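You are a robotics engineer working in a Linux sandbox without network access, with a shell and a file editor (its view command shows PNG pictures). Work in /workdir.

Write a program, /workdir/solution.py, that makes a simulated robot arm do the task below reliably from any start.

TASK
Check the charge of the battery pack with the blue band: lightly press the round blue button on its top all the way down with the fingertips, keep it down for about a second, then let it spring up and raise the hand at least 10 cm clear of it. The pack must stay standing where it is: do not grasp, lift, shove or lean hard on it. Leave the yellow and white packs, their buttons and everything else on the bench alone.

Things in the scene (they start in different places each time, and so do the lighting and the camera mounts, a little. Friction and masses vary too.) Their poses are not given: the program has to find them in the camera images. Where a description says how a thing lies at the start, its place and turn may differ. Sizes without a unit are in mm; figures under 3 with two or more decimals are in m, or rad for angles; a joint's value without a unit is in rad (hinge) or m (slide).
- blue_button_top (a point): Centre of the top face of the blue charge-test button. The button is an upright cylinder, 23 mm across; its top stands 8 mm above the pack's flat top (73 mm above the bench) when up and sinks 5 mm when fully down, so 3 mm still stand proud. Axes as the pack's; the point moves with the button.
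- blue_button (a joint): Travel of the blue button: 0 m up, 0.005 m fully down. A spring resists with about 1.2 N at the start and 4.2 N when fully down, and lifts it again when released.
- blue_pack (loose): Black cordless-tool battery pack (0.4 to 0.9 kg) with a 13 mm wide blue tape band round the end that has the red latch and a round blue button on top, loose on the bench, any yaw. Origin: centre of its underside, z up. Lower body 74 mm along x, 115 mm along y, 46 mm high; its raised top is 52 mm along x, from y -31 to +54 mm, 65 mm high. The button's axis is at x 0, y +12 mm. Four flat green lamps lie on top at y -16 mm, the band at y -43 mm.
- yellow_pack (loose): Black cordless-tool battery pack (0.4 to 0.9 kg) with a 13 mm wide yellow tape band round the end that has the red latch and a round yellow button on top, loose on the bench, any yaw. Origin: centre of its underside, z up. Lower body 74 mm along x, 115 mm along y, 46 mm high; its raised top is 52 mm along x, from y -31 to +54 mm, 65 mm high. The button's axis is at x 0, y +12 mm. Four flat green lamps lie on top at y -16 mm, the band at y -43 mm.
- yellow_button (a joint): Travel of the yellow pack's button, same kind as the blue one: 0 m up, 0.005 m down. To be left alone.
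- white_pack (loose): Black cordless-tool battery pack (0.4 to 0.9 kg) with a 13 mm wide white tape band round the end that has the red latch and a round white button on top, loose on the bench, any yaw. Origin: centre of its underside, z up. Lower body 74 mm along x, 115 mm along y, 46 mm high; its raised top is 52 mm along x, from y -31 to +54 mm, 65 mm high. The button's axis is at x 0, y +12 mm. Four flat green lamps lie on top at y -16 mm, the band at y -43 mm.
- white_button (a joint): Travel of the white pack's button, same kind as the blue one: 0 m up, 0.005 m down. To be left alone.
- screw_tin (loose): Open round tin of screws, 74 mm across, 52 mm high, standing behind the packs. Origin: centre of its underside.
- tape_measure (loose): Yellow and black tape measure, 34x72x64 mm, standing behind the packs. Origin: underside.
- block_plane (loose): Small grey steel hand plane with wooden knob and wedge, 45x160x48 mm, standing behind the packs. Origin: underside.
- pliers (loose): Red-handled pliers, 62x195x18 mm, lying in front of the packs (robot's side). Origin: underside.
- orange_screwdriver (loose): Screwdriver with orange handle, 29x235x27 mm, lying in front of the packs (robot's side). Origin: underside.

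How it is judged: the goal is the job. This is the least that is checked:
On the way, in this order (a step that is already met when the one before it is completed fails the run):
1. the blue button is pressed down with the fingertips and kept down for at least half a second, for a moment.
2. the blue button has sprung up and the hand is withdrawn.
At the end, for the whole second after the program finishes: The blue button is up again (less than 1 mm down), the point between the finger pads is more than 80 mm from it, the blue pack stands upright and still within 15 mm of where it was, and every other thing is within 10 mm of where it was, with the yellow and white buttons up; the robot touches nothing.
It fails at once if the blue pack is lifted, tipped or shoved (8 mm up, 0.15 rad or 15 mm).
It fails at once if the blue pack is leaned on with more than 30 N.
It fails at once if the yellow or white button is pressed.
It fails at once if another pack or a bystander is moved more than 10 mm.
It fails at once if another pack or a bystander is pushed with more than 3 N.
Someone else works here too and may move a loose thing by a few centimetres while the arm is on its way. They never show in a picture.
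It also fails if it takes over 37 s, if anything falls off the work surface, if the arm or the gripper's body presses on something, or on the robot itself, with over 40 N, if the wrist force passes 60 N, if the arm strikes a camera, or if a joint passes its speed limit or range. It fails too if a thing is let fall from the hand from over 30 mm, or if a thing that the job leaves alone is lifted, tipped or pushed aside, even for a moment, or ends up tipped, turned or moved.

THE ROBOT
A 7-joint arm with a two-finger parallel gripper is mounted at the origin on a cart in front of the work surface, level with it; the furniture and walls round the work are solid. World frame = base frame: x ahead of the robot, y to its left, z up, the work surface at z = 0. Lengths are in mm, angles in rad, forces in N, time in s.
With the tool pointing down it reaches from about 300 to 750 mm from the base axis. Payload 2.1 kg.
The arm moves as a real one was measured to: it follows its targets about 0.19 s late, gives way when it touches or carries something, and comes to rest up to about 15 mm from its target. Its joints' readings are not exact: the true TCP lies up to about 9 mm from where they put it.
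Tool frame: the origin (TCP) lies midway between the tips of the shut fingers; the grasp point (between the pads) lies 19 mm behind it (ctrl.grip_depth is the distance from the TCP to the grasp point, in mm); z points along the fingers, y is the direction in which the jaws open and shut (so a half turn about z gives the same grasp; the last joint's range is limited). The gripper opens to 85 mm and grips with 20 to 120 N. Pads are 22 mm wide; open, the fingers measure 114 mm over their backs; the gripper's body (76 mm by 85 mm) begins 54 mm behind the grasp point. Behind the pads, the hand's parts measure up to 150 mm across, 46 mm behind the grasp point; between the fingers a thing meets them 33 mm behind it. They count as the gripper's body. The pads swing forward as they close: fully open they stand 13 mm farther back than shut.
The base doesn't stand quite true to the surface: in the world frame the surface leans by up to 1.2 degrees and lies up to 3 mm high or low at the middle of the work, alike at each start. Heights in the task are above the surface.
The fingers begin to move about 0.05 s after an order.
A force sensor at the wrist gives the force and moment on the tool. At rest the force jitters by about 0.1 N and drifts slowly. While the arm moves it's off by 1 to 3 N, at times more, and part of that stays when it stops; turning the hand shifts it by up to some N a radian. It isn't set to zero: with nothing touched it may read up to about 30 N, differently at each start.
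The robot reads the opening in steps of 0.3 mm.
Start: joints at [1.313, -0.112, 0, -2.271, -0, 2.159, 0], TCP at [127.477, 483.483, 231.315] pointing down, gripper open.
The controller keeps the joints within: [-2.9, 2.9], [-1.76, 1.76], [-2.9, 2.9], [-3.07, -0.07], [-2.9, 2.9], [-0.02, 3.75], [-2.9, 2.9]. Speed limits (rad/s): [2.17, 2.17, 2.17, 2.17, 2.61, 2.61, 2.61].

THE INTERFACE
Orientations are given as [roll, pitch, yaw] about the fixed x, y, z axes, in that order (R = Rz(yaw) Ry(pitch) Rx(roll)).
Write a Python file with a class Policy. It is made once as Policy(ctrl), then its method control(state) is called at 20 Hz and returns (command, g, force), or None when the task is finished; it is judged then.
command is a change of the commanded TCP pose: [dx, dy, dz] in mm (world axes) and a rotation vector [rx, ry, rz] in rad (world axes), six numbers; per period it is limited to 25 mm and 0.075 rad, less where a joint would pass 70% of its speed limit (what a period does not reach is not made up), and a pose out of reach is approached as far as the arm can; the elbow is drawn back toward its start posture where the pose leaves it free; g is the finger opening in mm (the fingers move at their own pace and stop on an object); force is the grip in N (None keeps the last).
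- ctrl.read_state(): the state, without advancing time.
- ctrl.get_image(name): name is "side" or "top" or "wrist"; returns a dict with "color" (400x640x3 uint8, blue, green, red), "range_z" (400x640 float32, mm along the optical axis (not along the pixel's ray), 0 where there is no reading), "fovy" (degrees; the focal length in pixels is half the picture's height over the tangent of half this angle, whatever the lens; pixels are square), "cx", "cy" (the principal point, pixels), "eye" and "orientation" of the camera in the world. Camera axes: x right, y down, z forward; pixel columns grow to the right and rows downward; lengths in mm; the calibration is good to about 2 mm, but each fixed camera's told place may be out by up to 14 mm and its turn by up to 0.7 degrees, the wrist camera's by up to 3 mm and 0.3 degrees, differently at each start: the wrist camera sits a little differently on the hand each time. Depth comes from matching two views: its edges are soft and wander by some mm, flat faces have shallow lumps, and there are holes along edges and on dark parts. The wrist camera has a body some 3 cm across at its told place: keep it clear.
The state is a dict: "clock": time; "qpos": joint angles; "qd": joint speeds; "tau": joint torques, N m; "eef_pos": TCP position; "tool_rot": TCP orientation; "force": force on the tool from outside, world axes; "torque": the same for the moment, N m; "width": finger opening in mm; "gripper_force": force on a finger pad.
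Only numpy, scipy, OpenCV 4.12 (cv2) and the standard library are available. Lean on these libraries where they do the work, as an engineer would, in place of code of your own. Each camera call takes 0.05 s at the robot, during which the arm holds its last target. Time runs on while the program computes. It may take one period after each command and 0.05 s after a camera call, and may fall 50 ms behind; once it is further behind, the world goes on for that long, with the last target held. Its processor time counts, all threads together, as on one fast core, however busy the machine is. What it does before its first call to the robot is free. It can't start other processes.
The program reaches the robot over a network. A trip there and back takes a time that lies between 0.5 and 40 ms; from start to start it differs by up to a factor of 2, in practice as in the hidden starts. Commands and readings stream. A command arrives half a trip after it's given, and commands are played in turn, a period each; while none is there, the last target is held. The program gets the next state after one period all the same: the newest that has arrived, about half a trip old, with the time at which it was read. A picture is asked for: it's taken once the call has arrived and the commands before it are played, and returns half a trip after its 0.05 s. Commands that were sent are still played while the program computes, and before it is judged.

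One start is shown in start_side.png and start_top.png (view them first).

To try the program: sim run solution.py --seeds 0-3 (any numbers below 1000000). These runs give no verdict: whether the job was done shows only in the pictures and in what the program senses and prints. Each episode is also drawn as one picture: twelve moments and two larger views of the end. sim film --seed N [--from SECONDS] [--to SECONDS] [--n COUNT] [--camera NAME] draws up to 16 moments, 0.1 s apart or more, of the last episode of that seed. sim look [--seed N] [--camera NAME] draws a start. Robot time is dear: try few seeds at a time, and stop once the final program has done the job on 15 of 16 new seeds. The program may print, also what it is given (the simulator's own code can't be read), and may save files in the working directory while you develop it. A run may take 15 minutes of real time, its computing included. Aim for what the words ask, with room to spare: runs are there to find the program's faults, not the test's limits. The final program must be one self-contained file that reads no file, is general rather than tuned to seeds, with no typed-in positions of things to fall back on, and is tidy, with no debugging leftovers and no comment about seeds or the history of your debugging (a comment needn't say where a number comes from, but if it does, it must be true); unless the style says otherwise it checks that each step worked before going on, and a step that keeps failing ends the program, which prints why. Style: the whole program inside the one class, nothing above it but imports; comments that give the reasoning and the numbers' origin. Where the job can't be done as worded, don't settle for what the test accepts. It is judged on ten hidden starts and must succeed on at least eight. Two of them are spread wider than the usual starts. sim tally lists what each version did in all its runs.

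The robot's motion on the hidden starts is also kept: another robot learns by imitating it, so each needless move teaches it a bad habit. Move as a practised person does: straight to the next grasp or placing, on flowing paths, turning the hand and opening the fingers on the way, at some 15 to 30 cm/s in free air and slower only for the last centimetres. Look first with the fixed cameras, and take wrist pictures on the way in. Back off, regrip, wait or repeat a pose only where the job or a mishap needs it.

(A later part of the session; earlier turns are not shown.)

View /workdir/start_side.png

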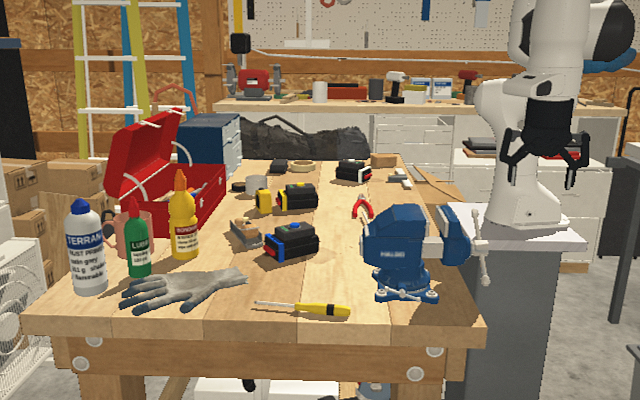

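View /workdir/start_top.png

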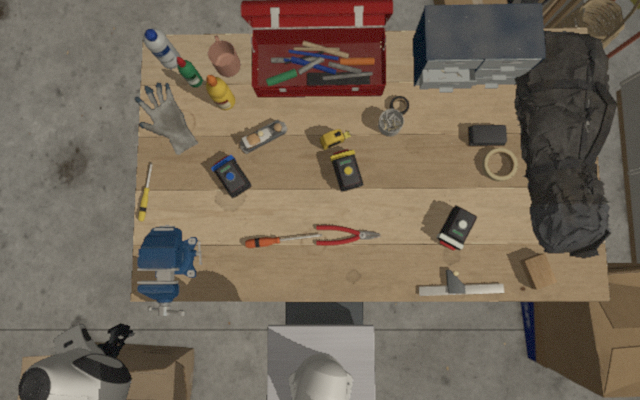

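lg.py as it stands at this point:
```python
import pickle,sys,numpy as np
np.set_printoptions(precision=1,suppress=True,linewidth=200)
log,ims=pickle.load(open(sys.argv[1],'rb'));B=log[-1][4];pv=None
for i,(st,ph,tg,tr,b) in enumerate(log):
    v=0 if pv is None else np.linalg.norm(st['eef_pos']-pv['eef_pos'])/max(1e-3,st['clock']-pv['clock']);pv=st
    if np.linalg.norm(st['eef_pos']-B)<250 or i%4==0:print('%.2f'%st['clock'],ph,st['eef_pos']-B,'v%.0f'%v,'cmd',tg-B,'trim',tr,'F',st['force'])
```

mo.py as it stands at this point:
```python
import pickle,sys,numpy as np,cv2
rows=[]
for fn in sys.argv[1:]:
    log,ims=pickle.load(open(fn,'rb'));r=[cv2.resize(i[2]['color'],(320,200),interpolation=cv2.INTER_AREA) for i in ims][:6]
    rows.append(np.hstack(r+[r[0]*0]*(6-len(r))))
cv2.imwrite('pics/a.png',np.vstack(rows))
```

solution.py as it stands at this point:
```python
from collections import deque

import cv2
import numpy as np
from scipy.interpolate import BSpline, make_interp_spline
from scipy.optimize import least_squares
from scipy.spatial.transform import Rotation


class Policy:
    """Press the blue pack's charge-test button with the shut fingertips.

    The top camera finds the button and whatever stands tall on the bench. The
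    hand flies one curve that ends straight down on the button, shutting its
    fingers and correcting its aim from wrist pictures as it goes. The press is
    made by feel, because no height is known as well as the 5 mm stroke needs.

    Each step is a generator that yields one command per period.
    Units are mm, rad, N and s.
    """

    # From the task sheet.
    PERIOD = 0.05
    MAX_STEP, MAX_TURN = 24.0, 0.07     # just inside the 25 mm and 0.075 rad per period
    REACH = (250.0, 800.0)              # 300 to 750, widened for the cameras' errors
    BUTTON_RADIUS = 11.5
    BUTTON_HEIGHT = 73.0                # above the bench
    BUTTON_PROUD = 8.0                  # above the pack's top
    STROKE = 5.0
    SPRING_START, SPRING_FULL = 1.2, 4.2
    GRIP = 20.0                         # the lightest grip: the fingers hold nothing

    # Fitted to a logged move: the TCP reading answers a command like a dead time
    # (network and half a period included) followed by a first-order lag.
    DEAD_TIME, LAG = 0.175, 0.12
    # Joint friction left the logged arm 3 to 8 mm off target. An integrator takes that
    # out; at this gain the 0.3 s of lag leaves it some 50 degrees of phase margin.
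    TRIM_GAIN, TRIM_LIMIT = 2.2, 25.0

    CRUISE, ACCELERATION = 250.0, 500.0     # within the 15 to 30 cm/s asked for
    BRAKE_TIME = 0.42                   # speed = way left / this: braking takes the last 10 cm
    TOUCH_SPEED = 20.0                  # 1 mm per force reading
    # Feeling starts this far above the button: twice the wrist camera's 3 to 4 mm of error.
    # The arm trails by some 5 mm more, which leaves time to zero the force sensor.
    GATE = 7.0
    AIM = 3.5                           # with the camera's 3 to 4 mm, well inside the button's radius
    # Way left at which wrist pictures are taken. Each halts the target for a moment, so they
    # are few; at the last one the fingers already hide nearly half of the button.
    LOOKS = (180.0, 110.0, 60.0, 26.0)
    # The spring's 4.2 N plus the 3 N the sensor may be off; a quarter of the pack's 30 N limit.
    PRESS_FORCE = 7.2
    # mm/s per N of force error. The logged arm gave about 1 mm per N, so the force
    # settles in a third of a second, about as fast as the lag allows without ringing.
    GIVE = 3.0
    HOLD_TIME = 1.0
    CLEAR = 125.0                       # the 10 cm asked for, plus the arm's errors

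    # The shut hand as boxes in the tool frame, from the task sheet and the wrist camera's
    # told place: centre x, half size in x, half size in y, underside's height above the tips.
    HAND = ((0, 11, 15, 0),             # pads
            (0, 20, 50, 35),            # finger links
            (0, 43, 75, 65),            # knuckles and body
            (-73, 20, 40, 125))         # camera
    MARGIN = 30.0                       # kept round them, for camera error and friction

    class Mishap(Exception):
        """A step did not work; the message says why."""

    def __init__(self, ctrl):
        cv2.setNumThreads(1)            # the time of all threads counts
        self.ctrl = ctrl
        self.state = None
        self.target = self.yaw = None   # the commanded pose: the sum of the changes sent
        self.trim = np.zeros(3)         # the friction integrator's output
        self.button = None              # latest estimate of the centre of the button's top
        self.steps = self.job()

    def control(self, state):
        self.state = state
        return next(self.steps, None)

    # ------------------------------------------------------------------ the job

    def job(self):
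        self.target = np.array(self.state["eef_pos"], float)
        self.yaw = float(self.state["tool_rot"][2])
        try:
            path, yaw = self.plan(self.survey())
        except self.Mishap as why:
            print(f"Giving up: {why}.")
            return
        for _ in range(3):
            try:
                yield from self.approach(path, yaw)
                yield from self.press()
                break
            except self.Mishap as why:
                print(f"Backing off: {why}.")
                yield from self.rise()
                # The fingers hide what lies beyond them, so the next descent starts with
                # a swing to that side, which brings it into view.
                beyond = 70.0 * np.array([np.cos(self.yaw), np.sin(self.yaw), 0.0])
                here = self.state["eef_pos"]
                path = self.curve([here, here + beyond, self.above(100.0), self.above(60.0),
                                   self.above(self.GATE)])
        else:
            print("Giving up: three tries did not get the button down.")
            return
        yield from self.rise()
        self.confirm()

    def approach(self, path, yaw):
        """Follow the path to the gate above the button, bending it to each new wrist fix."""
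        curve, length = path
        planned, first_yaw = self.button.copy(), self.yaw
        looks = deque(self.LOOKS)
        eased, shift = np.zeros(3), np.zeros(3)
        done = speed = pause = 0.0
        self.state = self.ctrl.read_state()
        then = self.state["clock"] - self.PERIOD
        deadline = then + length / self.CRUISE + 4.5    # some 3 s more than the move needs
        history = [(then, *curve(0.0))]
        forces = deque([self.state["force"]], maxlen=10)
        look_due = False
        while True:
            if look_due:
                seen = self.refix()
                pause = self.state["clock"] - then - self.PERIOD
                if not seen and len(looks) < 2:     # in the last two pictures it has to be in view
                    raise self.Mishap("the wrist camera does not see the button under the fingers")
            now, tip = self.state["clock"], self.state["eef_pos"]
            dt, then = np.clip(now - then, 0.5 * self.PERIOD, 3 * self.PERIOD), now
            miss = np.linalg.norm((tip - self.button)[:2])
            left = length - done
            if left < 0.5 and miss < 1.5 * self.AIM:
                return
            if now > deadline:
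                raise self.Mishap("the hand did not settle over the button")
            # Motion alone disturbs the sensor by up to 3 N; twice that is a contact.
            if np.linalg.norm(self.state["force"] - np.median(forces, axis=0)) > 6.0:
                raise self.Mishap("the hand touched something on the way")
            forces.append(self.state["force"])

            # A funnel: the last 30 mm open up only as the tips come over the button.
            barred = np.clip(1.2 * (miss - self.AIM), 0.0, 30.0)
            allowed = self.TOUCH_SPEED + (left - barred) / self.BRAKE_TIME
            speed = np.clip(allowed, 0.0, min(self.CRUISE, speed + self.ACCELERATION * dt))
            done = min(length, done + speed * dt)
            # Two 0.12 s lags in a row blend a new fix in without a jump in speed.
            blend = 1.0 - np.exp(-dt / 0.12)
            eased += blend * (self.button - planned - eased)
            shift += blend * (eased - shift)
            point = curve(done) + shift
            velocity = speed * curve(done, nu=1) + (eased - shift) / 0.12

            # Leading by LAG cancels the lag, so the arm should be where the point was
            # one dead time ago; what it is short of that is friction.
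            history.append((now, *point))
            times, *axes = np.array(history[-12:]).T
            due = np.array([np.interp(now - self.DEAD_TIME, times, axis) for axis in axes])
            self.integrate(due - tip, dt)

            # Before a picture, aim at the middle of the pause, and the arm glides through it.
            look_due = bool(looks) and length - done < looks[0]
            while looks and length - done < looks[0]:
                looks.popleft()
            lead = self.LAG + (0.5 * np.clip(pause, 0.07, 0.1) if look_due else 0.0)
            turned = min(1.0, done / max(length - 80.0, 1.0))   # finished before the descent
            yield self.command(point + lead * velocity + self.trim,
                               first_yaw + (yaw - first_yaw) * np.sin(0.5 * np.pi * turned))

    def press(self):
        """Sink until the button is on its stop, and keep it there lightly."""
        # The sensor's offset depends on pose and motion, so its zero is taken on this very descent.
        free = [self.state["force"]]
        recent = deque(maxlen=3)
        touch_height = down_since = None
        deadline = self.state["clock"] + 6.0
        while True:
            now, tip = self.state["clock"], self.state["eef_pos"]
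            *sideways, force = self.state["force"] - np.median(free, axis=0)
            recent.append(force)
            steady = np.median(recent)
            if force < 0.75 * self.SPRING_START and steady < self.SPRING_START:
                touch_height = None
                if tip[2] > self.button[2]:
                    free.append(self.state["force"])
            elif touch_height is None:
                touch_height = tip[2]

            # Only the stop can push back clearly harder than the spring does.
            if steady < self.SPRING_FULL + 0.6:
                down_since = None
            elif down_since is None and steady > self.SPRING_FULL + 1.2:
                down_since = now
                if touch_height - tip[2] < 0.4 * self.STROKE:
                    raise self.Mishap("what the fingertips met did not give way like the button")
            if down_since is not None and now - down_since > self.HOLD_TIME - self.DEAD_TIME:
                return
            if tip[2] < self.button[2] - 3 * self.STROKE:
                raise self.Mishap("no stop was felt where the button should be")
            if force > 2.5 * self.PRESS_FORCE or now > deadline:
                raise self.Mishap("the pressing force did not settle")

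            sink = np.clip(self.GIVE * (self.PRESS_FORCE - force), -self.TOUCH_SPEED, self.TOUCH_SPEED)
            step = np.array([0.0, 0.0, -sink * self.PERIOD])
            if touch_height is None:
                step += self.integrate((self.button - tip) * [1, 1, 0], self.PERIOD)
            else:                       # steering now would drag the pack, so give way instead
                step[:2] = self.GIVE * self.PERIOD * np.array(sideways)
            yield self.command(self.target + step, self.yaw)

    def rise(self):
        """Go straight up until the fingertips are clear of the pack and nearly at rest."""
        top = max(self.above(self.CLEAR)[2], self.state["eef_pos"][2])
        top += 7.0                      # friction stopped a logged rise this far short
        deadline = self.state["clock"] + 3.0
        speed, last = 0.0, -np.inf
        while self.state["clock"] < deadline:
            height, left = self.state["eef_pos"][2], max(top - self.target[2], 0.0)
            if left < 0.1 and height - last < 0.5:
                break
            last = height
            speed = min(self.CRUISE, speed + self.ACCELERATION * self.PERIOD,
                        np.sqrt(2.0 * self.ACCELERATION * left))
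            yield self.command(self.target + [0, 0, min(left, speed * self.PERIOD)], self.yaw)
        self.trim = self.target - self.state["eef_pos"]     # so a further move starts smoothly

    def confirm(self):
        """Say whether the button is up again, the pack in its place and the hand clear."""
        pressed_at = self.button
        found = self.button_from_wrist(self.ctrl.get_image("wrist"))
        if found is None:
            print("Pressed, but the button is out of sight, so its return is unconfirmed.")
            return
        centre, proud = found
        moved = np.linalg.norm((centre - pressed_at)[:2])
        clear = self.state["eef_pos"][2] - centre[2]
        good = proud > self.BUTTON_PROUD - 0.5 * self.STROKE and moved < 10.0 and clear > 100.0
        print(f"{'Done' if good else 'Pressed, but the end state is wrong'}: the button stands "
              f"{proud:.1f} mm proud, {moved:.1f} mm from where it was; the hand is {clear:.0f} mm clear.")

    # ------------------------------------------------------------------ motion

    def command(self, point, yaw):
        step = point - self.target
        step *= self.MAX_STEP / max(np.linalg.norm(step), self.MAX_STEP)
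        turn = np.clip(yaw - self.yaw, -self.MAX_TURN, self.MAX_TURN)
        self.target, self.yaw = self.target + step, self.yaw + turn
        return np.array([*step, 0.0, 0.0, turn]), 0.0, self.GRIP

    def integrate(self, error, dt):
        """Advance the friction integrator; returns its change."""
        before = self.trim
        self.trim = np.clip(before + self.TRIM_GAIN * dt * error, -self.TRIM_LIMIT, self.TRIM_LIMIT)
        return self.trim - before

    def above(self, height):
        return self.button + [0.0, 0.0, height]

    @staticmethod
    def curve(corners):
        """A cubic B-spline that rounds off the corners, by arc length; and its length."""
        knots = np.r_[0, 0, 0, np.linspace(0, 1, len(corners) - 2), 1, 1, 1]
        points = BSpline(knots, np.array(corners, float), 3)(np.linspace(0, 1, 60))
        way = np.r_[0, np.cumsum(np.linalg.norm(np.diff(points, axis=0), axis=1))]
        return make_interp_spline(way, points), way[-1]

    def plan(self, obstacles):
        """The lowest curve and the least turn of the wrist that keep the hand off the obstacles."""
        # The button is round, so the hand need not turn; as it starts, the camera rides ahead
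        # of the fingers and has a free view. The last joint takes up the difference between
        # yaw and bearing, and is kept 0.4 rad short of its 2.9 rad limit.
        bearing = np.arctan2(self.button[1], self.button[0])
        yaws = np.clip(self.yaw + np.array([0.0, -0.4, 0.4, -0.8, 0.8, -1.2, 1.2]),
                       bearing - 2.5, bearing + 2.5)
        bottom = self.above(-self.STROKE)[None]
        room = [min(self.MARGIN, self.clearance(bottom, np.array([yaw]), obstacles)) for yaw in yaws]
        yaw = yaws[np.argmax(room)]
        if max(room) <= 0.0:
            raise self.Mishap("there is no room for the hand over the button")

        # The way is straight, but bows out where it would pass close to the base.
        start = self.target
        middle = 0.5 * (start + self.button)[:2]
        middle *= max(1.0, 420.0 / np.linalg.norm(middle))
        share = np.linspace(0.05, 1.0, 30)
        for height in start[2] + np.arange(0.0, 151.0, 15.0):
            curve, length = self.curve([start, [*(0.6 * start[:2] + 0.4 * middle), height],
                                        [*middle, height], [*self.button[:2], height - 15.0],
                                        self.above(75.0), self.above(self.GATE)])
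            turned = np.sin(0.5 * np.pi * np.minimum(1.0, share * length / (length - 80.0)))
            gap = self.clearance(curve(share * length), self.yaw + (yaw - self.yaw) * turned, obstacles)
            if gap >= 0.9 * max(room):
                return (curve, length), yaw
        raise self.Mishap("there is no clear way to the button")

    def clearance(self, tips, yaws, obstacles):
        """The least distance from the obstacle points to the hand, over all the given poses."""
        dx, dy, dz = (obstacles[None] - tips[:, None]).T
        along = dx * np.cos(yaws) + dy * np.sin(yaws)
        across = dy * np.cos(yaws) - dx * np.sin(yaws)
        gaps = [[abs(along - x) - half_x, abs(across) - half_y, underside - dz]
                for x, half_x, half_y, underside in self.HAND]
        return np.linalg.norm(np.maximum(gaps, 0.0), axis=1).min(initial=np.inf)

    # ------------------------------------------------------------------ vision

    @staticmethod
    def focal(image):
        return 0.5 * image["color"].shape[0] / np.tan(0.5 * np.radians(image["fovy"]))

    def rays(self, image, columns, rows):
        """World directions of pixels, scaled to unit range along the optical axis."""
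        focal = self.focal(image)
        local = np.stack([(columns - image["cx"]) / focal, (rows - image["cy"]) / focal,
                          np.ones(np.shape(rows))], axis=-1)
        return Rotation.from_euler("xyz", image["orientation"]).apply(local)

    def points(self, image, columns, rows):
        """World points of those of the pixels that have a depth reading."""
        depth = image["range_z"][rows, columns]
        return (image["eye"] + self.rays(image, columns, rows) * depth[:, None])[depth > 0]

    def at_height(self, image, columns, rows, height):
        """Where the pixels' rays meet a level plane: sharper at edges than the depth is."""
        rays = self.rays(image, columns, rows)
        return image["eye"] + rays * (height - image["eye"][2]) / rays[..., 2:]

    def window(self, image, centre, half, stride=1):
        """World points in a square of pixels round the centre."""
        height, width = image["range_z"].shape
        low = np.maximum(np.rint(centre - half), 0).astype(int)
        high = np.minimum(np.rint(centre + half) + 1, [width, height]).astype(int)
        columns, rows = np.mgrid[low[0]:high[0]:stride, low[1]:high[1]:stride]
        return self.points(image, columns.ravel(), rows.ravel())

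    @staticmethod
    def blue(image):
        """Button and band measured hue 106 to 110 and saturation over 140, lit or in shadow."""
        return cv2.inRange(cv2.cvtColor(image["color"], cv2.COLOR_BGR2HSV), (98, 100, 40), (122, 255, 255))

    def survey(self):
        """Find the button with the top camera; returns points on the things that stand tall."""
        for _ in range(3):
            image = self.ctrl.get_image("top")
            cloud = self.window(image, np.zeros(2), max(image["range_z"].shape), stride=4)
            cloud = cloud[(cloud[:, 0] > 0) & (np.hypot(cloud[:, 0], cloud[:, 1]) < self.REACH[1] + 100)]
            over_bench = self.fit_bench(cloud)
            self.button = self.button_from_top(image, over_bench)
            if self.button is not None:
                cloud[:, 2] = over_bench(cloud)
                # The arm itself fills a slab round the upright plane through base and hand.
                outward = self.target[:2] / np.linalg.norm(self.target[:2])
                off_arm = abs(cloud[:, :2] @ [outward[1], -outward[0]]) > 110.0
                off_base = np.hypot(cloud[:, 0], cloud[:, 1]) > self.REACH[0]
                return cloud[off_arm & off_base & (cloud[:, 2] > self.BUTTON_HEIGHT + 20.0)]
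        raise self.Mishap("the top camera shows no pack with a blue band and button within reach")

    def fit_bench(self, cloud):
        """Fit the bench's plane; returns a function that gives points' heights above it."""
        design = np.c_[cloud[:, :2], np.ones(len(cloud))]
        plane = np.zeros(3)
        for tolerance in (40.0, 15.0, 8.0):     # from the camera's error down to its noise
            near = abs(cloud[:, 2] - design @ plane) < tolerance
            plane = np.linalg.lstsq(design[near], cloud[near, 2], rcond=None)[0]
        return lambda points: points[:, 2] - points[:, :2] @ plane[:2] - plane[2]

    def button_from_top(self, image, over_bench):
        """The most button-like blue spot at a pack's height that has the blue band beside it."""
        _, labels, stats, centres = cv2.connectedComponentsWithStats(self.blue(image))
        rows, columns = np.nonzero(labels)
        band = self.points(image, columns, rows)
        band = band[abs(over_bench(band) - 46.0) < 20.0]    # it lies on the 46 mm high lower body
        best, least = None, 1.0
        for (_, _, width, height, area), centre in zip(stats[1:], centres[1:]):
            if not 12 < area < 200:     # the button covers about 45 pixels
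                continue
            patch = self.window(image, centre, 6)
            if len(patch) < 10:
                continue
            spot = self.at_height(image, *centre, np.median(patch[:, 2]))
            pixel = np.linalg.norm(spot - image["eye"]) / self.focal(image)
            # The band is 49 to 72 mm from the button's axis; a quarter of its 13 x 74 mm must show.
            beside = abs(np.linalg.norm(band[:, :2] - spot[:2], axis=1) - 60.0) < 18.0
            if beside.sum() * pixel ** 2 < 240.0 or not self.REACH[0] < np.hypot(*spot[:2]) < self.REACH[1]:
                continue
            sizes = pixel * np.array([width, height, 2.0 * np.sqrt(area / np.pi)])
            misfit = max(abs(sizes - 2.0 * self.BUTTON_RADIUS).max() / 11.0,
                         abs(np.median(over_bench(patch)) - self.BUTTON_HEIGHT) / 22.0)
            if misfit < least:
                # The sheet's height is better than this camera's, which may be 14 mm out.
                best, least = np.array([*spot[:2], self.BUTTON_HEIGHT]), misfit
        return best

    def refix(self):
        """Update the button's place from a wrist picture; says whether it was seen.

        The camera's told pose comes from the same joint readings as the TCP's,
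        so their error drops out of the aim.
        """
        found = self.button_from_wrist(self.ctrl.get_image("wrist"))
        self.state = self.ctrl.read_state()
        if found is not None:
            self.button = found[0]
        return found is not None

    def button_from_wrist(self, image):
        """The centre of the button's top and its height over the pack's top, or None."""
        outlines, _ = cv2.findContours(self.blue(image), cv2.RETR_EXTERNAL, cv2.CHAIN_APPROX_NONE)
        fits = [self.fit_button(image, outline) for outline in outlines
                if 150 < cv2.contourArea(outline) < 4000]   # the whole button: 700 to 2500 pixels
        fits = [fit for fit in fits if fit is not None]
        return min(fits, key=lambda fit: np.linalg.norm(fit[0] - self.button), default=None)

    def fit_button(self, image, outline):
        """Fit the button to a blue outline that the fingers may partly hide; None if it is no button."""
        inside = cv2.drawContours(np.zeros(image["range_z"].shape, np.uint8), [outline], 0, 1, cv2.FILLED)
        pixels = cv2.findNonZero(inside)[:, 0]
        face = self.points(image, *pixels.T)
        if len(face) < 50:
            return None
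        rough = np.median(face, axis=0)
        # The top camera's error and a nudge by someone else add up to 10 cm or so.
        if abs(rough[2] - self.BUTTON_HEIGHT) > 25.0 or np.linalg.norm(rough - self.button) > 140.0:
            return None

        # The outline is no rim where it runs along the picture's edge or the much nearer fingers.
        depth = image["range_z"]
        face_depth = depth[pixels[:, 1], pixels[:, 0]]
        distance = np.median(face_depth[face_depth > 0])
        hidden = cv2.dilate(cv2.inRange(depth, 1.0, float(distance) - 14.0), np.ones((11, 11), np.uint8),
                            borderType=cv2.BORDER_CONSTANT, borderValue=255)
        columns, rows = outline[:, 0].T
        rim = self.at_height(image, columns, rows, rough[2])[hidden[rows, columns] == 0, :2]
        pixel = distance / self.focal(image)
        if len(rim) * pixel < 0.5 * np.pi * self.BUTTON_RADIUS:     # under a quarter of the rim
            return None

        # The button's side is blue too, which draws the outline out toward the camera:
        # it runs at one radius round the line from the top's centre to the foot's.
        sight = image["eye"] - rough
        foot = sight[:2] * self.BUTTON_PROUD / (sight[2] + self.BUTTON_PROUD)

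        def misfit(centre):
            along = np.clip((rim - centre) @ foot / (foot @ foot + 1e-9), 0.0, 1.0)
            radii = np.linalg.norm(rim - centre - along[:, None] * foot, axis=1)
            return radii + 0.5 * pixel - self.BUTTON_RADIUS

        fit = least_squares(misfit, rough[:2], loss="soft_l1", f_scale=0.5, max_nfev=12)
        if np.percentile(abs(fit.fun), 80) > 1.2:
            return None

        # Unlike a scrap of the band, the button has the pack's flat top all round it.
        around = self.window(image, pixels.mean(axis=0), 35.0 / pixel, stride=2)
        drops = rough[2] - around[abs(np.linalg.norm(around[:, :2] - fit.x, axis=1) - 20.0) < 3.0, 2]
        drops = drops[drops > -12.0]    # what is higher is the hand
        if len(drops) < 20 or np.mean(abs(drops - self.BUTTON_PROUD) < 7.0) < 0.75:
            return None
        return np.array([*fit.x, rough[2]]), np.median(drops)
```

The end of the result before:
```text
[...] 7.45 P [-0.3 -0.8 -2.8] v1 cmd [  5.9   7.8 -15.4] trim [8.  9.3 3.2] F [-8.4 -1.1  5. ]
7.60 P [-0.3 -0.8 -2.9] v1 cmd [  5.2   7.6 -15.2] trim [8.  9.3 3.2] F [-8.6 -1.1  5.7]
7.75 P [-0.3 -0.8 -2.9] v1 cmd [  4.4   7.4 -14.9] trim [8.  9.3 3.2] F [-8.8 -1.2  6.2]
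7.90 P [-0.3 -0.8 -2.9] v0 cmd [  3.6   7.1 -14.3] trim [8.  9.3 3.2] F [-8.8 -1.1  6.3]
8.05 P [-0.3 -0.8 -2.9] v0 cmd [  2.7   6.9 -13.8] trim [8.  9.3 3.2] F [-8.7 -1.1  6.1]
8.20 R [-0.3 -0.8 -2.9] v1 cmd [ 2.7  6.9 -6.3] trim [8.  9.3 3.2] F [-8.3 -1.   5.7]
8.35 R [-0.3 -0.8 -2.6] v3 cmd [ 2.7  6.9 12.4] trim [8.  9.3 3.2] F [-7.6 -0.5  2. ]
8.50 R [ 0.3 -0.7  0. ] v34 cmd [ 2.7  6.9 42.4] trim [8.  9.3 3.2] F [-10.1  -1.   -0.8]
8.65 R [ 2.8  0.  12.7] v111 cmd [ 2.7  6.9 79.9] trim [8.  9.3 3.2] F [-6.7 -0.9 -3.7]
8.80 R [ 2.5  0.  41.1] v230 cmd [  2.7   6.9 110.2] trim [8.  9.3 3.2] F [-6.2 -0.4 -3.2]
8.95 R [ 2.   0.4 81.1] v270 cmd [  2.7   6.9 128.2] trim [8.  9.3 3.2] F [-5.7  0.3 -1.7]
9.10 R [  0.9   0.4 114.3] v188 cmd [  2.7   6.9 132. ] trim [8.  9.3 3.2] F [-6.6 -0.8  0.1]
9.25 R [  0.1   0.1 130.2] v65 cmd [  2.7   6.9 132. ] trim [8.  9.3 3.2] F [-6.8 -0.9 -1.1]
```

```bash
cd /workdir; python3 lg.py data/run_37929.pkl | awk '$1>6.5&&$1<7.4'; python3 - <<'E'
import pickle,glob,numpy as np
for fn in glob.glob('/workdir/data/run*'):
    log,_=pickle.load(open(fn,'rb'));F=np.array([l[0]['force'] for l in log if l[1]=='A'])
    print(fn,max(np.linalg.norm(F[i]-np.median(F[max(0,i-10):i],0)) for i in range(1,len(F))).round(1),max(np.linalg.norm(np.median(F[i-2:i+1],0)-np.median(F[max(0,i-11):i+1],0)) for i in range(3,len(F))).round(1))
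E
```

```text
6.51 A [  5.5 -30.1 128.8] v14 cmd [ 10.3  17.3 130.2] trim [-2.5 -4.   2.6] F [ 2.8 -0.5  0.4]
6.56 A [  5.5 -28.9 128.8] v25 cmd [ 12.6  30.  128.8] trim [-2.3 -3.1  2.6] F [2.7 0.  0.5]
6.61 A [  5.4 -26.3 128.8] v53 cmd [ 15.   43.6 125.2] trim [-2.  -1.5  2.6] F [ 3.3 -2.5  0.8]
6.66 A [  5.5 -19.7 128.7] v132 cmd [ 13.2  48.6 106.6] trim [-1.6  0.4  2.6] F [ 2.4 -2.9 -0.4]
6.71 A [  6.2  -8.3 128.8] v228 cmd [  6.7  26.1 101. ] trim [-1.1  2.   2.6] F [ 2.2 -1.5 -0. ]
6.76 A [  7.3   6.6 128.6] v298 cmd [ 0.4  6.3 89. ] trim [-0.6  3.1  2.4] F [ 3.6 -0.5  0.8]
6.88 R [  5.9  40.2 119.2] v280 cmd [ 0.4  6.3 90.3] trim [-0.6  3.1  2.4] F [3. 6. 1.]
6.93 R [  4.2  41.9 111. ] v170 cmd [ 0.4  6.3 92.8] trim [-0.6  3.1  2.4] F [3.4 3.7 0.6]
6.98 R [  2.   37.2 102.1] v208 cmd [ 0.4  6.3 96.5] trim [-0.6  3.1  2.4] F [ 3.3  2.1 -0.9]
7.03 R [-0.2 29.6 94.3] v220 cmd [  0.4   6.3 101.5] trim [-0.6  3.1  2.4] F [ 2.8 -0.4 -1.6]
7.08 R [-1.7 21.9 89.1] v189 cmd [  0.4   6.3 107.8] trim [-0.6  3.1  2.4] F [ 3.1 -0.9 -1.7]
7.13 R [-2.7 15.6 86.7] v136 cmd [  0.4   6.3 115.3] trim [-0.6  3.1  2.4] F [ 3.  -1.1 -3.2]
7.18 R [-2.3 11.3 86.9] v86 cmd [  0.4   6.3 121.7] trim [-0.6  3.1  2.4] F [ 2.3 -1.1 -0.8]
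7.23 R [-1.3  9.  88.6] v62 cmd [  0.4   6.3 126.7] trim [-0.6  3.1  2.4] F [ 3.2 -1.5 -1.2]
7.28 R [ 0.3  8.2 91.7] v72 cmd [  0.4   6.3 130.3] trim [-0.6  3.1  2.4] F [ 3.  -1.2 -1.1]
7.33 R [ 1.9  8.4 96.3] v96 cmd [  0.4   6.3 131.7] trim [-0.6  3.1  2.4] F [ 2.2 -0.4 -0.3]
7.38 R [  2.8   8.6 101.9] v115 cmd [  0.4   6.3 131.7] trim [-0.6  3.1  2.4] F [ 2.7 -0.1 -0.7]
/workdir/data/run_34914.pkl 4.8 3.3
/workdir/data/run_30946.pkl 2.7 2.2
/workdir/data/run_23477.pkl 3.0 1.9
/workdir/data/run_37929.pkl 3.7 2.9
/workdir/data/run_40845.pkl 2.7 2.2
```

```bash
cd /workdir; python3 - <<'E'
s=open('solution.py').read()
def rep(a,b):
    global s
    assert s.count(a)==1,a
    s=s.replace(a,b)
i=s.index("        for _ in range(3):\n            try:");j=s.index("        else:\n            print(\"Giving up: three")
s=s[:i]+'''        for attempt in range(3):
            try:
                if attempt == 0:
                    yield from self.approach(path, yaw, self.CRUISE)
                else:                   # a short way with tight bends, so slower
                    yield from self.approach(self.replan(), yaw, 0.6 * self.CRUISE)
                yield from self.press()
                break
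            except self.Mishap as why:
                print(f"Backing off: {why}.")
                yield from self.rise()
'''+s[j:]
rep("def approach(self, path, yaw):","def approach(self, path, yaw, cruise):")
rep("length / self.CRUISE + 4.5    #","length / cruise + 4.5     #")
rep("np.clip(allowed, 0.0, min(self.CRUISE,","np.clip(allowed, 0.0, min(cruise,")
rep('''            # Motion alone disturbs the sensor by up to 3 N; twice that is a contact.
            if np.linalg.norm(self.state["force"] - np.median(forces, axis=0)) > 6.0:
                raise self.Mishap("the hand touched something on the way")
            forces.append(self.state["force"])
''','''            # In logged free moves a median of three readings strayed by under 4 N; twice that is a contact.
            forces.append(self.state["force"])
            if np.linalg.norm(np.median(forces[-3:], axis=0) - np.median(forces[-12:], axis=0)) > 8.0:
                raise self.Mishap("the hand touched something on the way")
''')
rep('forces = deque([self.state["force"]], maxlen=10)','forces = []')
rep('''    def clearance(self''','''    def replan(self):
        """The way down for another try, from above the pack."""
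        seen = self.refix()
        here = self.state["eef_pos"]
        # A button out of sight lies behind the fingers: a swing to that side uncovers it.
        beyond = here + 70.0 * np.array([np.cos(self.yaw), np.sin(self.yaw), 0.0])
        return self.curve([here, self.above(115.0) if seen else beyond,
                           self.above(100.0), self.above(60.0), self.above(self.GATE)])

    def clearance(self''')
open('solution.py','w').write(s)
d=open('dbg.txt').read().replace("approach(s,path,yaw)","approach(s,path,yaw,c)").replace("approach(path,yaw)","approach(path,yaw,c)")
open('dbg.txt','w').write(d)
for n in 'AB':
    f=open(f'fault{n}.py').read();open(f'fault{n}.py','w').write(s+d+f[f.index('_D=Policy'):])
E
cat solution.py dbg.txt > dev.py
sim run faultA.py --seeds 2; sim run faultB.py --seeds 3; sim run dev.py --seeds 10-13 | tee out.txt; python3 mo.py $(grep -o 'data/run.*' out.txt)
```

View /workdir/pics/a.png

```text
seed 2: ran (10.41 s)
  peaks (forces smoothed over 0.04 s; joint_speed as a share of its limit): {'wrist_N': 10.64, 'joint_speed': 0.36}
  printed:
    plan [ 431.3 -379.7   73. ] 1022 turn 0.00 zmax 230
     fix t=3.67 [ -5.6 127.8 137.3] (array([ 434.8, -341.1,   74.9]), 7.7) 11ms
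     fix t=3.95 [ -2.3  61.  123.6] (array([ 433.2, -340.7,   74.5]), 7.8) 8ms
     fix t=4.23 [-1.3  4.5 83.4] (array([ 432.9, -338.6,   74.3]), 7.8) 8ms
     fix t=4.77 [11.5 -1.3 32.2] (array([ 433.6, -338.3,   74.9]), 7.8) 8ms
     fix t=8.95 [ -0.6   1.8 129.6] (array([ 432.6, -340.5,   75.2]), 7.9) 16ms
    Done: the button stands 7.9 mm proud, 2.5 mm from where it was; the hand is 129 mm clear.
     press: touch z +1.3 stroke 4.6..5.4 Fmax 10.3 Fend 7.3 Flat 3.9 down 1.20s aim [-2.2  1.8] q7 -2.06
    data/run_23477.pkl
seed 2 drawn, picture: /workdir/pics/film_13_2.png
1 run
seed 3: ran (12.92 s)
  peaks (forces smoothed over 0.04 s; joint_speed as a share of its limit): {'wrist_N': 9.77, 'joint_speed': 0.33}
  printed:
    plan [543.7  20.7  73. ] 715 turn 0.00 zmax 230
     fix t=2.47 [-77.7  79.8 143.7] (array([551.5,  29.9,  80.5]), 7.6) 16ms
     fix t=2.74 [-39.   53.4 119.1] (array([549.6,  29. ,  79.9]), 7.6) 12ms
     fix t=3.02 [-0.2  2.  78.6] (array([548.4,  29.9,  79.8]), 7.9) 12ms
     fix t=3.30 [ 3.1  2.1 34.2] (array([548.3,  29.5,  79.9]), 8.0) 8ms
    Backing off: what the fingertips met did not give way like the button.
     fix t=6.33 [  5.3   0.1 129.5] (array([548.4,  27.6,  79.6]), 7.7) 8ms
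    plan [548.4  27.6  79.6] 137 turn 0.00 zmax 209
     fix t=6.46 [  6.1 -28.4 129.6] (array([548.3,  27.6,  79.6]), 7.6) 12ms
     fix t=6.73 [  3.5 -20.7 126.7] (array([548.5,  27.8,  79.6]), 7.5) 12ms
     fix t=7.06 [-6.7  6.5 82.8] (array([549.1,  28.8,  80.2]), 7.7) 12ms
     fix t=7.33 [-4.7 -2.8 34.8] (array([549.1,  30.3,  80.3]), 7.7) 16ms
     fix t=11.47 [  1.1   2.9 129.6] (array([549.6,  27.7,  80.1]), 7.8) 12ms
    Done: the button stands 7.8 mm proud, 2.7 mm from where it was; the hand is 130 mm clear.
     press: touch z +0.8 stroke 5.3..6.2 Fmax 9.2 Fend 9.1 Flat 3.8 down 5.58s aim [0.6 0.1] q7 -1.28
    data/run_37929.pkl
seed 3 drawn, picture: /workdir/pics/film_14_3.png
1 run
seed 10: ran (9.57 s)
  peaks (forces smoothed over 0.04 s; joint_speed as a share of its limit): {'wrist_N': 6.67, 'joint_speed': 0.38}
  printed:
    plan [ 537.1 -233.6   73. ] 919 turn 0.00 zmax 230
     fix t=3.27 [-43.4 114.1 138.3] (array([ 547.3, -242.7,   79.1]), 7.6) 12ms
     fix t=3.55 [-28.2  60.2 118.6] (array([ 545.4, -243.6,   78.6]), 7.7) 16ms
     fix t=3.83 [-1.   2.4 82.1] (array([ 544. , -243.3,   77.9]), 7.7) 19ms
     fix t=4.12 [ 5.4  2.  30.6] (array([ 544.7, -242.1,   78. ]), 7.8) 8ms
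     fix t=8.10 [ -0.1   2.2 129.7] (array([ 544.2, -244.9,   78.3]), 7.6) 12ms
    Done: the button stands 7.6 mm proud, 2.9 mm from where it was; the hand is 129 mm clear.
     press: touch z +1.9 stroke 5.0..6.0 Fmax 6.8 Fend 6.7 Flat 1.2 down 1.25s aim [ 1.2 -0.7] q7 -1.82
    data/run_24290.pkl
seed 11: ran (8.19 s)
  peaks (forces smoothed over 0.04 s; joint_speed as a share of its limit): {'wrist_N': 9.76, 'joint_speed': 0.39}
  printed:
    plan [460.2 285.5  73. ] 489 turn 0.00 zmax 230
     fix t=1.57 [-96.2  42.4 151.3] (array([488.9, 290.9,  79. ]), 7.3) 16ms
     fix t=1.85 [-63.1   5.2 129. ] (array([487.6, 290.3,  78.7]), 7.6) 12ms
     fix t=2.12 [-3.5 -1.2 78.8] (array([484.7, 289.1,  78.9]), 7.8) 8ms
     fix t=2.40 [ 5.   6.4 29. ] (array([484.2, 290.5,  79. ]), 8.0) 4ms
     fix t=6.73 [ -4.2   0.2 129.8] (array([485. , 289.1,  78.8]), 7.6) 12ms
    Done: the button stands 7.6 mm proud, 1.6 mm from where it was; the hand is 130 mm clear.
     press: touch z +2.0 stroke 5.4..5.8 Fmax 9.9 Fend 7.7 Flat 2.4 down 1.20s aim [-2.9  0.1] q7 -0.82
    data/run_8245.pkl
seed 12: ran (9.62 s)
  peaks (forces smoothed over 0.04 s; joint_speed as a share of its limit): {'wrist_N': 9.9, 'joint_speed': 0.36}
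  printed:
    plan [ 514.4 -176.6   73. ] 860 turn 0.00 zmax 230
     fix t=3.02 [-45.9 113.4 140.4] (array([ 522.2, -193.2,   80.3]), 7.6) 16ms
     fix t=3.34 [-22.3  58.1 116.6] (array([ 520.1, -193. ,   79.7]), 7.6) 12ms
     fix t=3.62 [-0.2  0.5 78.6] (array([ 518.8, -192.4,   79.4]), 7.5) 12ms
     fix t=3.84 [ 5.4  0.7 39.1] (array([ 519.2, -191.3,   79.7]), 7.9) 20ms
     fix t=8.17 [ -1.1   2.2 129.5] (array([ 519.8, -194.2,   79.8]), 7.7) 8ms
    Done: the button stands 7.7 mm proud, 3.0 mm from where it was; the hand is 130 mm clear.
     press: touch z -1.0 stroke 5.0..5.5 Fmax 9.7 Fend 7.5 Flat 2.2 down 1.20s aim [-0.9  0.9] q7 -1.75
    data/run_11484.pkl
seed 13: ran (10.18 s)
  peaks (forces smoothed over 0.04 s; joint_speed as a share of its limit): {'wrist_N': 9.21, 'joint_speed': 0.37}
  printed:
    plan [ 664.5 -224.9   73. ] 975 turn 0.00 zmax 230
     fix t=3.52 [-65.6  88.9 135.1] (array([ 656.4, -238.4,   84.1]), 7.7) 12ms
     fix t=3.79 [-22.3  49.1 109.3] (array([ 654.8, -238.8,   83.7]), 7.7) 16ms
     fix t=4.07 [-4.5  3.3 74.8] (array([ 654.1, -238.1,   83.4]), 7.7) 20ms
     fix t=4.34 [-2.1  5.8 34.6] (array([ 654.8, -237.1,   83.5]), 7.7) 16ms
     fix t=8.72 [  0.8   1.2 130.1] (array([ 653.9, -240.3,   83.2]), 7.7) 12ms
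    Done: the button stands 7.7 mm proud, 3.4 mm from where it was; the hand is 130 mm clear.
     press: touch z -1.1 stroke 4.6..5.2 Fmax 8.7 Fend 7.2 Flat 3.3 down 1.20s aim [ 0. -0.] q7 -1.72
    data/run_35088.pkl
seed 10 drawn, picture: /workdir/pics/film_18_10.png
seed 11 drawn, picture: /workdir/pics/film_18_11.png
seed 12 drawn, picture: /workdir/pics/film_18_12.png
seed 13 drawn, picture: /workdir/pics/film_18_13.png
4 run
```

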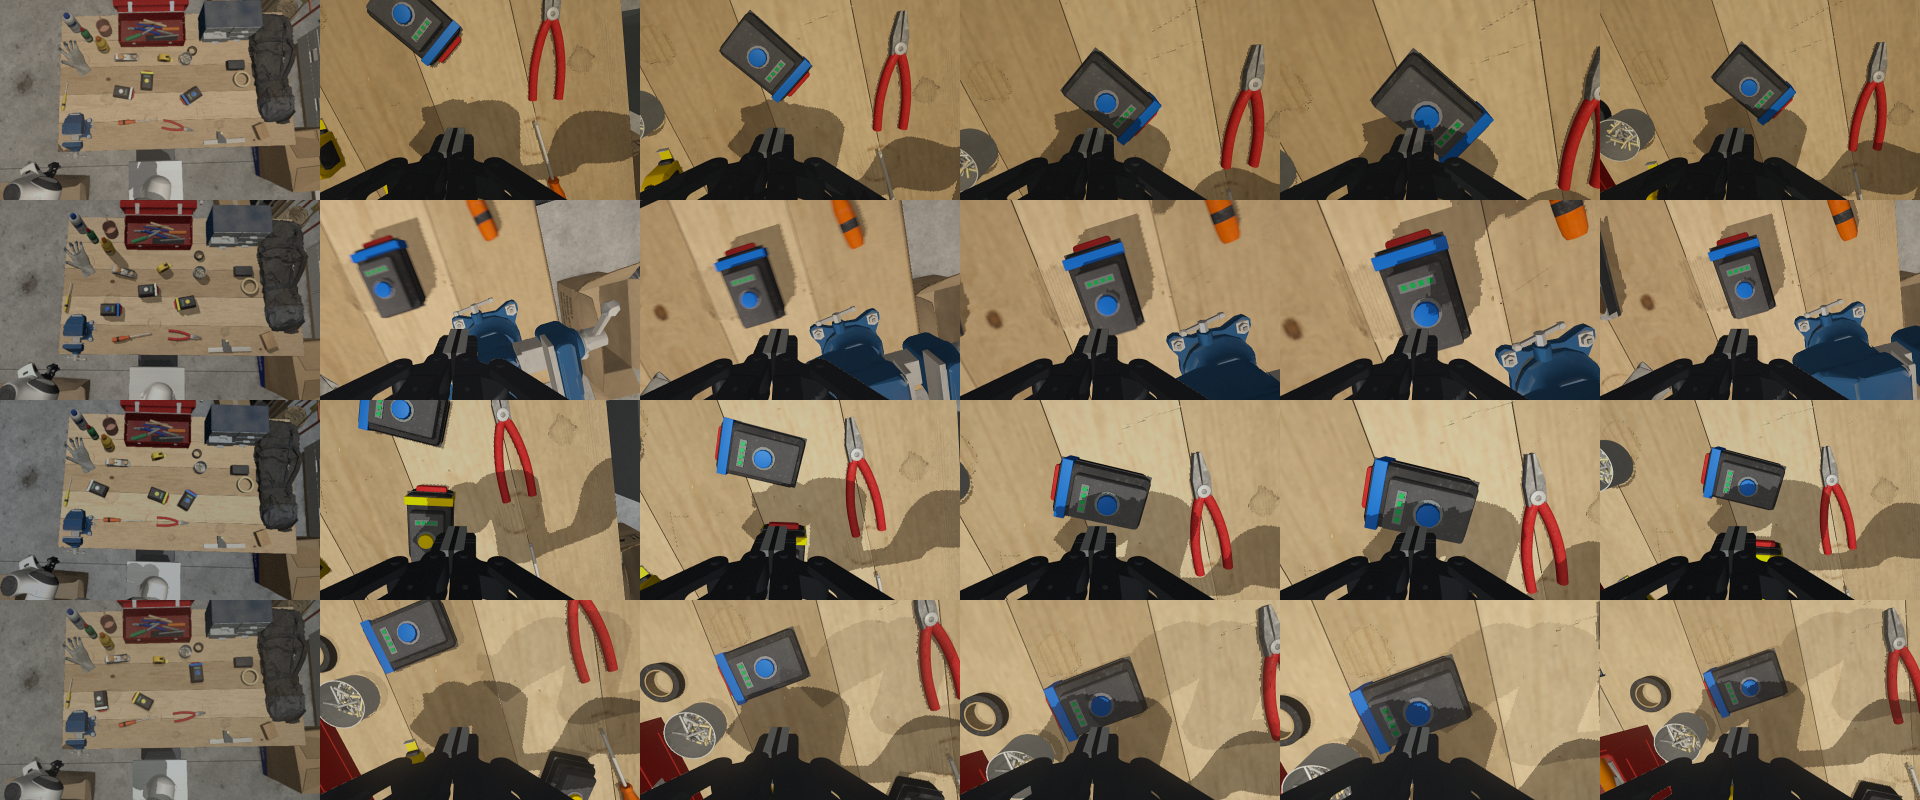

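```bash
cd /workdir; cat > off2.py <<'E'
import pickle,glob,numpy as np,cv2
from solution import Policy
np.set_printoptions(precision=1,suppress=True)
class C:
    def get_image(s,n):return s.im
V={'id':(1,0),'dark':(.5,0),'dark2':(.35,0),'bright':(1.6,0),'warm':([.75,1,1.2],0),'cool':([1.25,1,.8],0),'wash':(.8,40),'wash2':(.7,70)}
bad={k:[0,0,0] for k in V}
for fn in sorted(glob.glob('data/run*')):
    log,ims=pickle.load(open(fn,'rb'));c=C();p=Policy(c);p.target=log[0][0]['eef_pos'];B=log[-1][4]
    for k,(g,o) in V.items():
        f=lambda im:dict(im,color=np.clip(im['color']*np.array(g,float)+o,0,255).astype('u1'))
        c.im=f(ims[0][2])
        try:
            ob=p.survey()
            if k=='id':
                b0=p.button;print(fn,'top err',b0-B,'clearance %.0f'%p.clearance(np.array([l[0]['eef_pos'] for l in log]),np.array([l[0]['tool_rot'][2] for l in log]),ob))
            if np.linalg.norm(p.button-b0)>6:bad[k][2]+=1
        except Policy.Mishap: bad[k][0]+=1
        p.button=B
        for n,t,im in ims:
            if n=='wrist':
                r=p.button_from_wrist(f(im))
                if r is None:bad[k][1]+=1
                elif np.linalg.norm(r[0]-B)>7:bad[k][2]+=1
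print('top miss, wrist miss, wrong:',bad)
E
python3 off2.py; python3 lg.py data/run_24290.pkl | awk '$1>5.0&&$1<7.3&&NR%2'; python3 lg.py data/run_8245.pkl | awk '$1<4'
```

```text
data/run_11484.pkl top err [-4.8 14.7 -6.7] clearance 73
data/run_23477.pkl top err [ 7.7  3.6 -1.9] clearance 78
data/run_24290.pkl top err [-7.6  8.5 -5. ] clearance 69
data/run_30946.pkl top err [-14.8  25.9  -9.6] clearance 66
data/run_34914.pkl top err [-12.3   6.  -10. ] clearance 59
data/run_35088.pkl top err [  9.7  12.1 -10.5] clearance 74
data/run_37929.pkl top err [-5.3 -9.6 -7.3] clearance 59
data/run_40845.pkl top err [-0.9  4.4 -6.8] clearance 74
data/run_8245.pkl top err [-23.9  -5.   -6. ] clearance 56
top miss, wrist miss, wrong: {'id': [0, 2, 0], 'dark': [0, 30, 0], 'dark2': [0, 50, 0], 'bright': [0, 2, 0], 'warm': [4, 24, 0], 'cool': [0, 5, 0], 'wash': [0, 21, 0], 'wash2': [4, 47, 0]}
5.05 P [ 2.1 -0.6  4.1] v24 cmd [-0.7 -2.7  4. ] trim [-0.7 -2.7  7. ] F [ 2.  10.2  6. ]
5.15 P [ 1.3 -0.6  1.9] v23 cmd [-1.  -2.6  2. ] trim [-1.  -2.5  7. ] F [ 1.4 10.   6.2]
5.25 P [ 1.1 -0.6  0.4] v12 cmd [-1.  -2.5  0.2] trim [-1.  -2.5  7. ] F [ 1.6 10.4  7.6]
5.35 P [ 1.1 -0.6 -0.4] v6 cmd [-1.  -2.5 -1.4] trim [-1.  -2.5  7. ] F [ 1.8 10.5  8. ]
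5.45 P [ 1.2 -0.6 -1. ] v7 cmd [-1.  -2.4 -2.9] trim [-1.  -2.5  7. ] F [ 1.9 10.6  8.4]
5.55 P [ 1.2 -0.6 -1.7] v8 cmd [-1.  -2.3 -4.2] trim [-1.  -2.5  7. ] F [ 1.3 10.6  8.9]
5.65 P [ 1.2 -0.6 -2.5] v7 cmd [-1.2 -2.2 -5.3] trim [-1.  -2.5  7. ] F [ 1.1 10.5  9.7]
5.75 P [ 1.2 -0.6 -3.2] v7 cmd [-1.4 -2.1 -6.3] trim [-1.  -2.5  7. ] F [ 1.1 10.4  9.9]
5.85 P [ 1.2 -0.6 -3.8] v5 cmd [-1.6 -2.1 -7.2] trim [-1.  -2.5  7. ] F [ 1.2 10.3 10.1]
5.95 P [ 1.2 -0.6 -3.8] v2 cmd [-1.9 -2.  -7.9] trim [-1.  -2.5  7. ] F [ 1.3 10.5 10.2]
6.05 P [ 1.2 -0.6 -3.9] v1 cmd [-2.1 -1.8 -8.5] trim [-1.  -2.5  7. ] F [ 1.2 10.6 11. ]
6.15 P [ 1.3 -0.6 -3.9] v1 cmd [-2.3 -1.8 -9.1] trim [-1.  -2.5  7. ] F [ 1.1 10.4 11.5]
6.25 P [ 1.2 -0.6 -4. ] v1 cmd [-2.5 -1.7 -9.6] trim [-1.  -2.5  7. ] F [ 1.1 10.7 11.8]
6.35 P [ 1.2 -0.6 -4. ] v0 cmd [ -2.7  -1.6 -10. ] trim [-1.  -2.5  7. ] F [ 1.1 10.6 11.9]
6.45 P [ 1.2 -0.6 -4. ] v1 cmd [ -2.9  -1.5 -10.3] trim [-1.  -2.5  7. ] F [ 1.2 10.7 12.3]
6.55 P [ 1.2 -0.6 -4. ] v0 cmd [ -3.1  -1.4 -10.5] trim [-1.  -2.5  7. ] F [ 1.1 10.6 12.5]
6.65 P [ 1.2 -0.6 -4. ] v0 cmd [ -3.3  -1.3 -10.7] trim [-1.  -2.5  7. ] F [ 1.2 10.5 12.5]
6.75 P [ 1.2 -0.7 -4. ] v1 cmd [ -3.4  -1.2 -10.9] trim [-1.  -2.5  7. ] F [ 1.4 10.6 12.7]
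6.85 R [ 1.2 -0.7 -4.1] v0 cmd [-3.5 -1.2 -9.7] trim [-1.  -2.5  7. ] F [ 1.3 10.4 12.8]
6.95 R [ 1.2 -0.7 -4.1] v0 cmd [-3.5 -1.2 -3.4] trim [-1.  -2.5  7. ] F [ 1.3 10.5 12.8]
7.05 R [ 1.2 -0.7 -3.9] v2 cmd [-3.5 -1.2  7.8] trim [-1.  -2.5  7. ] F [ 1.9 10.3 10.7]
7.15 R [ 1.4 -0.7 -3.3] v11 cmd [-3.5 -1.2 24.1] trim [-1.  -2.5  7. ] F [ 1.2 10.7  9.1]
7.25 R [ 1.4 -0.8 -0.4] v37 cmd [-3.5 -1.2 45.3] trim [-1.  -2.5  7. ] F [ 0.5 10.4  7.1]
0.07 A [-357.   191.8  150.7] v0 cmd [-353.3  189.6  150.7] trim [-0. -0. -0.] F [-4.7  3.1 -3.7]
0.27 A [-356.5  191.5  150.6] v11 cmd [-327.7  174.5  150.7] trim [ 0.2 -0.1  0. ] F [-5.4  3.  -3.5]
0.47 A [-340.8  184.5  148. ] v143 cmd [-283.7  147.9  151.3] trim [ 1.7 -1.5  0.6] F [-6.8  2.9 -3.8]
0.67 A [-299.   163.6  145.9] v284 cmd [-238.4  119.1  152.6] trim [ 1.3 -3.4  2.5] F [-4.9  4.  -4.7]
0.87 A [-247.5  133.   147.6] v285 cmd [-199.8   93.4  153. ] trim [-3.1 -3.6  4.2] F [-3.5  2.  -2.9]
1.07 A [-207.5  105.2  149.5] v223 cmd [-161.9   69.5  151. ] trim [-8.3 -2.1  4.6] F [-4.7  3.3 -3.7]
1.27 A [-173.7   79.2  149.1] v213 cmd [-120.8   46.   146. ] trim [-10.1  -0.3   4.1] F [-4.9  3.5 -3.9]
1.32 A [-165.6   72.2  149. ] v215 cmd [-109.9   40.3  144. ] trim [-9.8  0.3  3.9] F [-5.1  3.  -3.5]
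1.37 A [-157.5   64.9  148.6] v217 cmd [-98.8  34.7 141.6] trim [-9.3  0.9  3.6] F [-5.6  1.7 -4.1]
1.42 A [-149.1   57.7  148.2] v222 cmd [-87.4  29.2 138.7] trim [-8.5  1.7  3.2] F [-4.7  2.  -3.7]
1.47 A [-140.1   50.7  147.5] v229 cmd [-76.   23.9 135.1] trim [-7.5  2.5  2.9] F [-4.6  2.  -4.1]
1.52 A [-130.4   43.9  146.6] v237 cmd [-57.3  14.4 128.6] trim [-6.4  3.4  2.4] F [-4.6  3.4 -3.1]
1.65 A [-101.8   26.8  142.1] v253 cmd [-34.5  11.9 121.5] trim [-3.6  5.9  1.1] F [-6.   3.6 -3.2]
1.70 A [-89.5  20.1 139.3] v284 cmd [-13.8   8.7 109.8] trim [-2.6  6.9  0.6] F [-5.5  2.6 -3.5]
1.75 A [-78.3  13.6 135.9] v269 cmd [ 0.7  7.  92.9] trim [-1.3  8.1  0.1] F [-2.8  2.4 -2.8]
1.80 A [-68.7   8.6 132.5] v227 cmd [ 9.   6.7 76. ] trim [ 0.7  9.3 -0.3] F [-5.6  1.4 -3.3]
1.93 A [-39.4   3.6 121.5] v254 cmd [ 9.5  9.9 59.4] trim [ 6.  10.4 -2.4] F [-5.   2.2 -2.1]
1.98 A [-26.    2.6 112.9] v319 cmd [10.3 10.7 58.5] trim [ 7.5 10.6 -3.2] F [-3.3  3.2 -2.4]
2.02 A [-14.6   0.8 102.1] v317 cmd [11.4 10.7 48.9] trim [ 8.1 10.9 -3.8] F [-2.7  2.5 -3.7]
2.08 A [-6.  -0.8 90.4] v291 cmd [12.4 10.8 34.3] trim [ 8.3 11.3 -4.1] F [-3.   2.5 -2.4]
2.20 A [ 4.5 -0.5 62.1] v242 cmd [ 9.  10.6 23.8] trim [ 7.3 11.6 -1.9] F [-3.4  2.3 -4.5]
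2.25 A [ 5.9  1.3 51.9] v209 cmd [ 8.  10.4 26. ] trim [ 6.8 11.5 -0.7] F [-4.5  2.9 -3.6]
2.30 A [ 6.2  2.7 42.7] v187 cmd [ 7.3 10.  24.9] trim [ 6.3 11.2  0.6] F [-4.4  2.2 -4.3]
2.35 A [ 5.9  3.9 35. ] v155 cmd [ 6.6  9.4 21.2] trim [ 5.8 10.7  2. ] F [-4.   2.6 -4.6]
2.48 A [ 4.8  6.2 22.7] v95 cmd [ 5.1  8.2 19.9] trim [4.8 8.6 5.3] F [-4.5  2.8 -3.9]
2.53 A [ 4.6  6.8 20.8] v38 cmd [ 4.6  7.5 21.3] trim [4.5 7.8 6.4] F [-5.1  3.2 -3.8]
2.58 A [ 4.6  7.  20. ] v17 cmd [ 4.2  6.7 20.9] trim [4.  6.9 7.1] F [-4.9  2.8 -4. ]
2.63 A [ 4.8  7.  19.8] v5 cmd [ 3.7  6.  20.3] trim [3.6 6.1 7.6] F [-5.   2.8 -3. ]
2.68 A [ 5.   6.8 19.6] v8 cmd [ 3.2  5.2 19.5] trim [3.1 5.3 7.8] F [-4.8  2.7 -3.3]
2.73 A [ 5.2  6.5 19.4] v8 cmd [ 2.6  4.5 18.5] trim [2.6 4.5 7.7] F [-4.8  2.8 -3.5]
2.78 A [ 5.2  6.1 19. ] v11 cmd [ 2.1  3.8 17.5] trim [2.  3.8 7.6] F [-4.5  2.8 -3. ]
2.83 A [ 5.2  5.7 18.5] v13 cmd [ 1.5  3.1 16.3] trim [1.5 3.1 7.3] F [-4.5  2.8 -3. ]
2.88 A [ 5.   5.2 17.7] v18 cmd [ 1.   2.5 15.1] trim [1.  2.6 6.9] F [-4.4  2.8 -3.2]
2.93 A [ 4.7  4.7 16.8] v23 cmd [ 0.5  2.  13.8] trim [0.4 2.  6.5] F [-4.6  2.7 -2.9]
2.98 A [ 4.2  4.2 15.7] v25 cmd [-0.   1.6 12.5] trim [-0.   1.6  6.2] F [-4.6  3.2 -3. ]
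3.03 A [ 3.6  3.6 14.5] v29 cmd [-0.4  1.1 11.2] trim [-0.4  1.2  5.8] F [-4.3  2.9 -3.1]
3.08 A [ 3.   3.2 13.3] v29 cmd [-0.7  0.8 10.1] trim [-0.7  0.8  5.4] F [-4.6  2.7 -3.2]
3.13 P [ 2.3  2.7 12. ] v31 cmd [-1.   0.5  9.1] trim [-1.   0.5  5.4] F [-4.9  2.8 -3.5]
3.18 P [ 1.6  2.3 10.8] v29 cmd [-1.2  0.2  8.1] trim [-1.2  0.3  5.4] F [-5.   2.7 -3.6]
3.23 P [0.9 1.9 9.6] v28 cmd [-1.3  0.   7.1] trim [-1.3  0.   5.4] F [-4.7  2.4 -3.7]
3.28 P [0.3 1.6 8.5] v27 cmd [-1.3 -0.1  6.1] trim [-1.3 -0.1  5.4] F [-4.7  2.7 -3.8]
3.33 P [-0.3  1.3  7.5] v24 cmd [-1.2 -0.3  5.1] trim [-1.2 -0.3  5.4] F [-4.3  2.9 -4. ]
3.38 P [-0.9  1.1  6.6] v22 cmd [-1.1 -0.4  4.1] trim [-1.1 -0.4  5.4] F [-4.8  3.3 -3.9]
3.43 P [-1.3  1.   5.9] v17 cmd [-1.  -0.5  3.1] trim [-1.  -0.5  5.4] F [-4.2  3.1 -3.5]
3.48 P [-1.7  0.8  5.1] v17 cmd [-0.8 -0.6  2.1] trim [-0.8 -0.6  5.4] F [-4.3  3.2 -3.3]
3.53 P [-2.1  0.7  4.5] v15 cmd [-0.6 -0.7  1.1] trim [-0.6 -0.7  5.4] F [-4.6  2.6 -3. ]
3.58 P [-2.4  0.6  3.9] v13 cmd [-0.3 -0.8  0.1] trim [-0.3 -0.8  5.4] F [-4.6  2.7 -3.3]
3.63 P [-2.6  0.5  3.4] v11 cmd [-0.  -0.8 -0.9] trim [-0.  -0.8  5.4] F [-4.6  3.  -3.5]
3.68 P [-2.8  0.4  2.9] v11 cmd [ 0.3 -0.9 -1.9] trim [ 0.3 -0.9  5.4] F [-4.8  3.  -3.2]
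3.73 P [-2.9  0.3  2.5] v10 cmd [ 0.6 -0.9 -2.9] trim [ 0.6 -0.9  5.4] F [-4.7  3.2 -3.5]
3.78 P [-3.1  0.2  2. ] v10 cmd [ 0.9 -0.9 -3.9] trim [ 0.9 -0.9  5.4] F [-4.4  3.  -3.5]
3.83 P [-3.1  0.2  1.6] v9 cmd [ 1.3 -0.9 -4.8] trim [ 1.3 -0.9  5.4] F [-4.3  3.  -2.6]
3.88 P [-3.1  0.2  1.3] v7 cmd [ 1.2 -0.9 -5.7] trim [ 1.3 -0.9  5.4] F [-4.9  3.  -2.2]
3.93 P [-3.   0.2  1. ] v5 cmd [ 1.2 -0.9 -6.5] trim [ 1.3 -0.9  5.4] F [-5.2  2.9 -2. ]
3.98 P [-3.   0.2  0.7] v6 cmd [ 1.1 -0.9 -7.3] trim [ 1.3 -0.9  5.4] F [-5.2  3.  -1.5]
```

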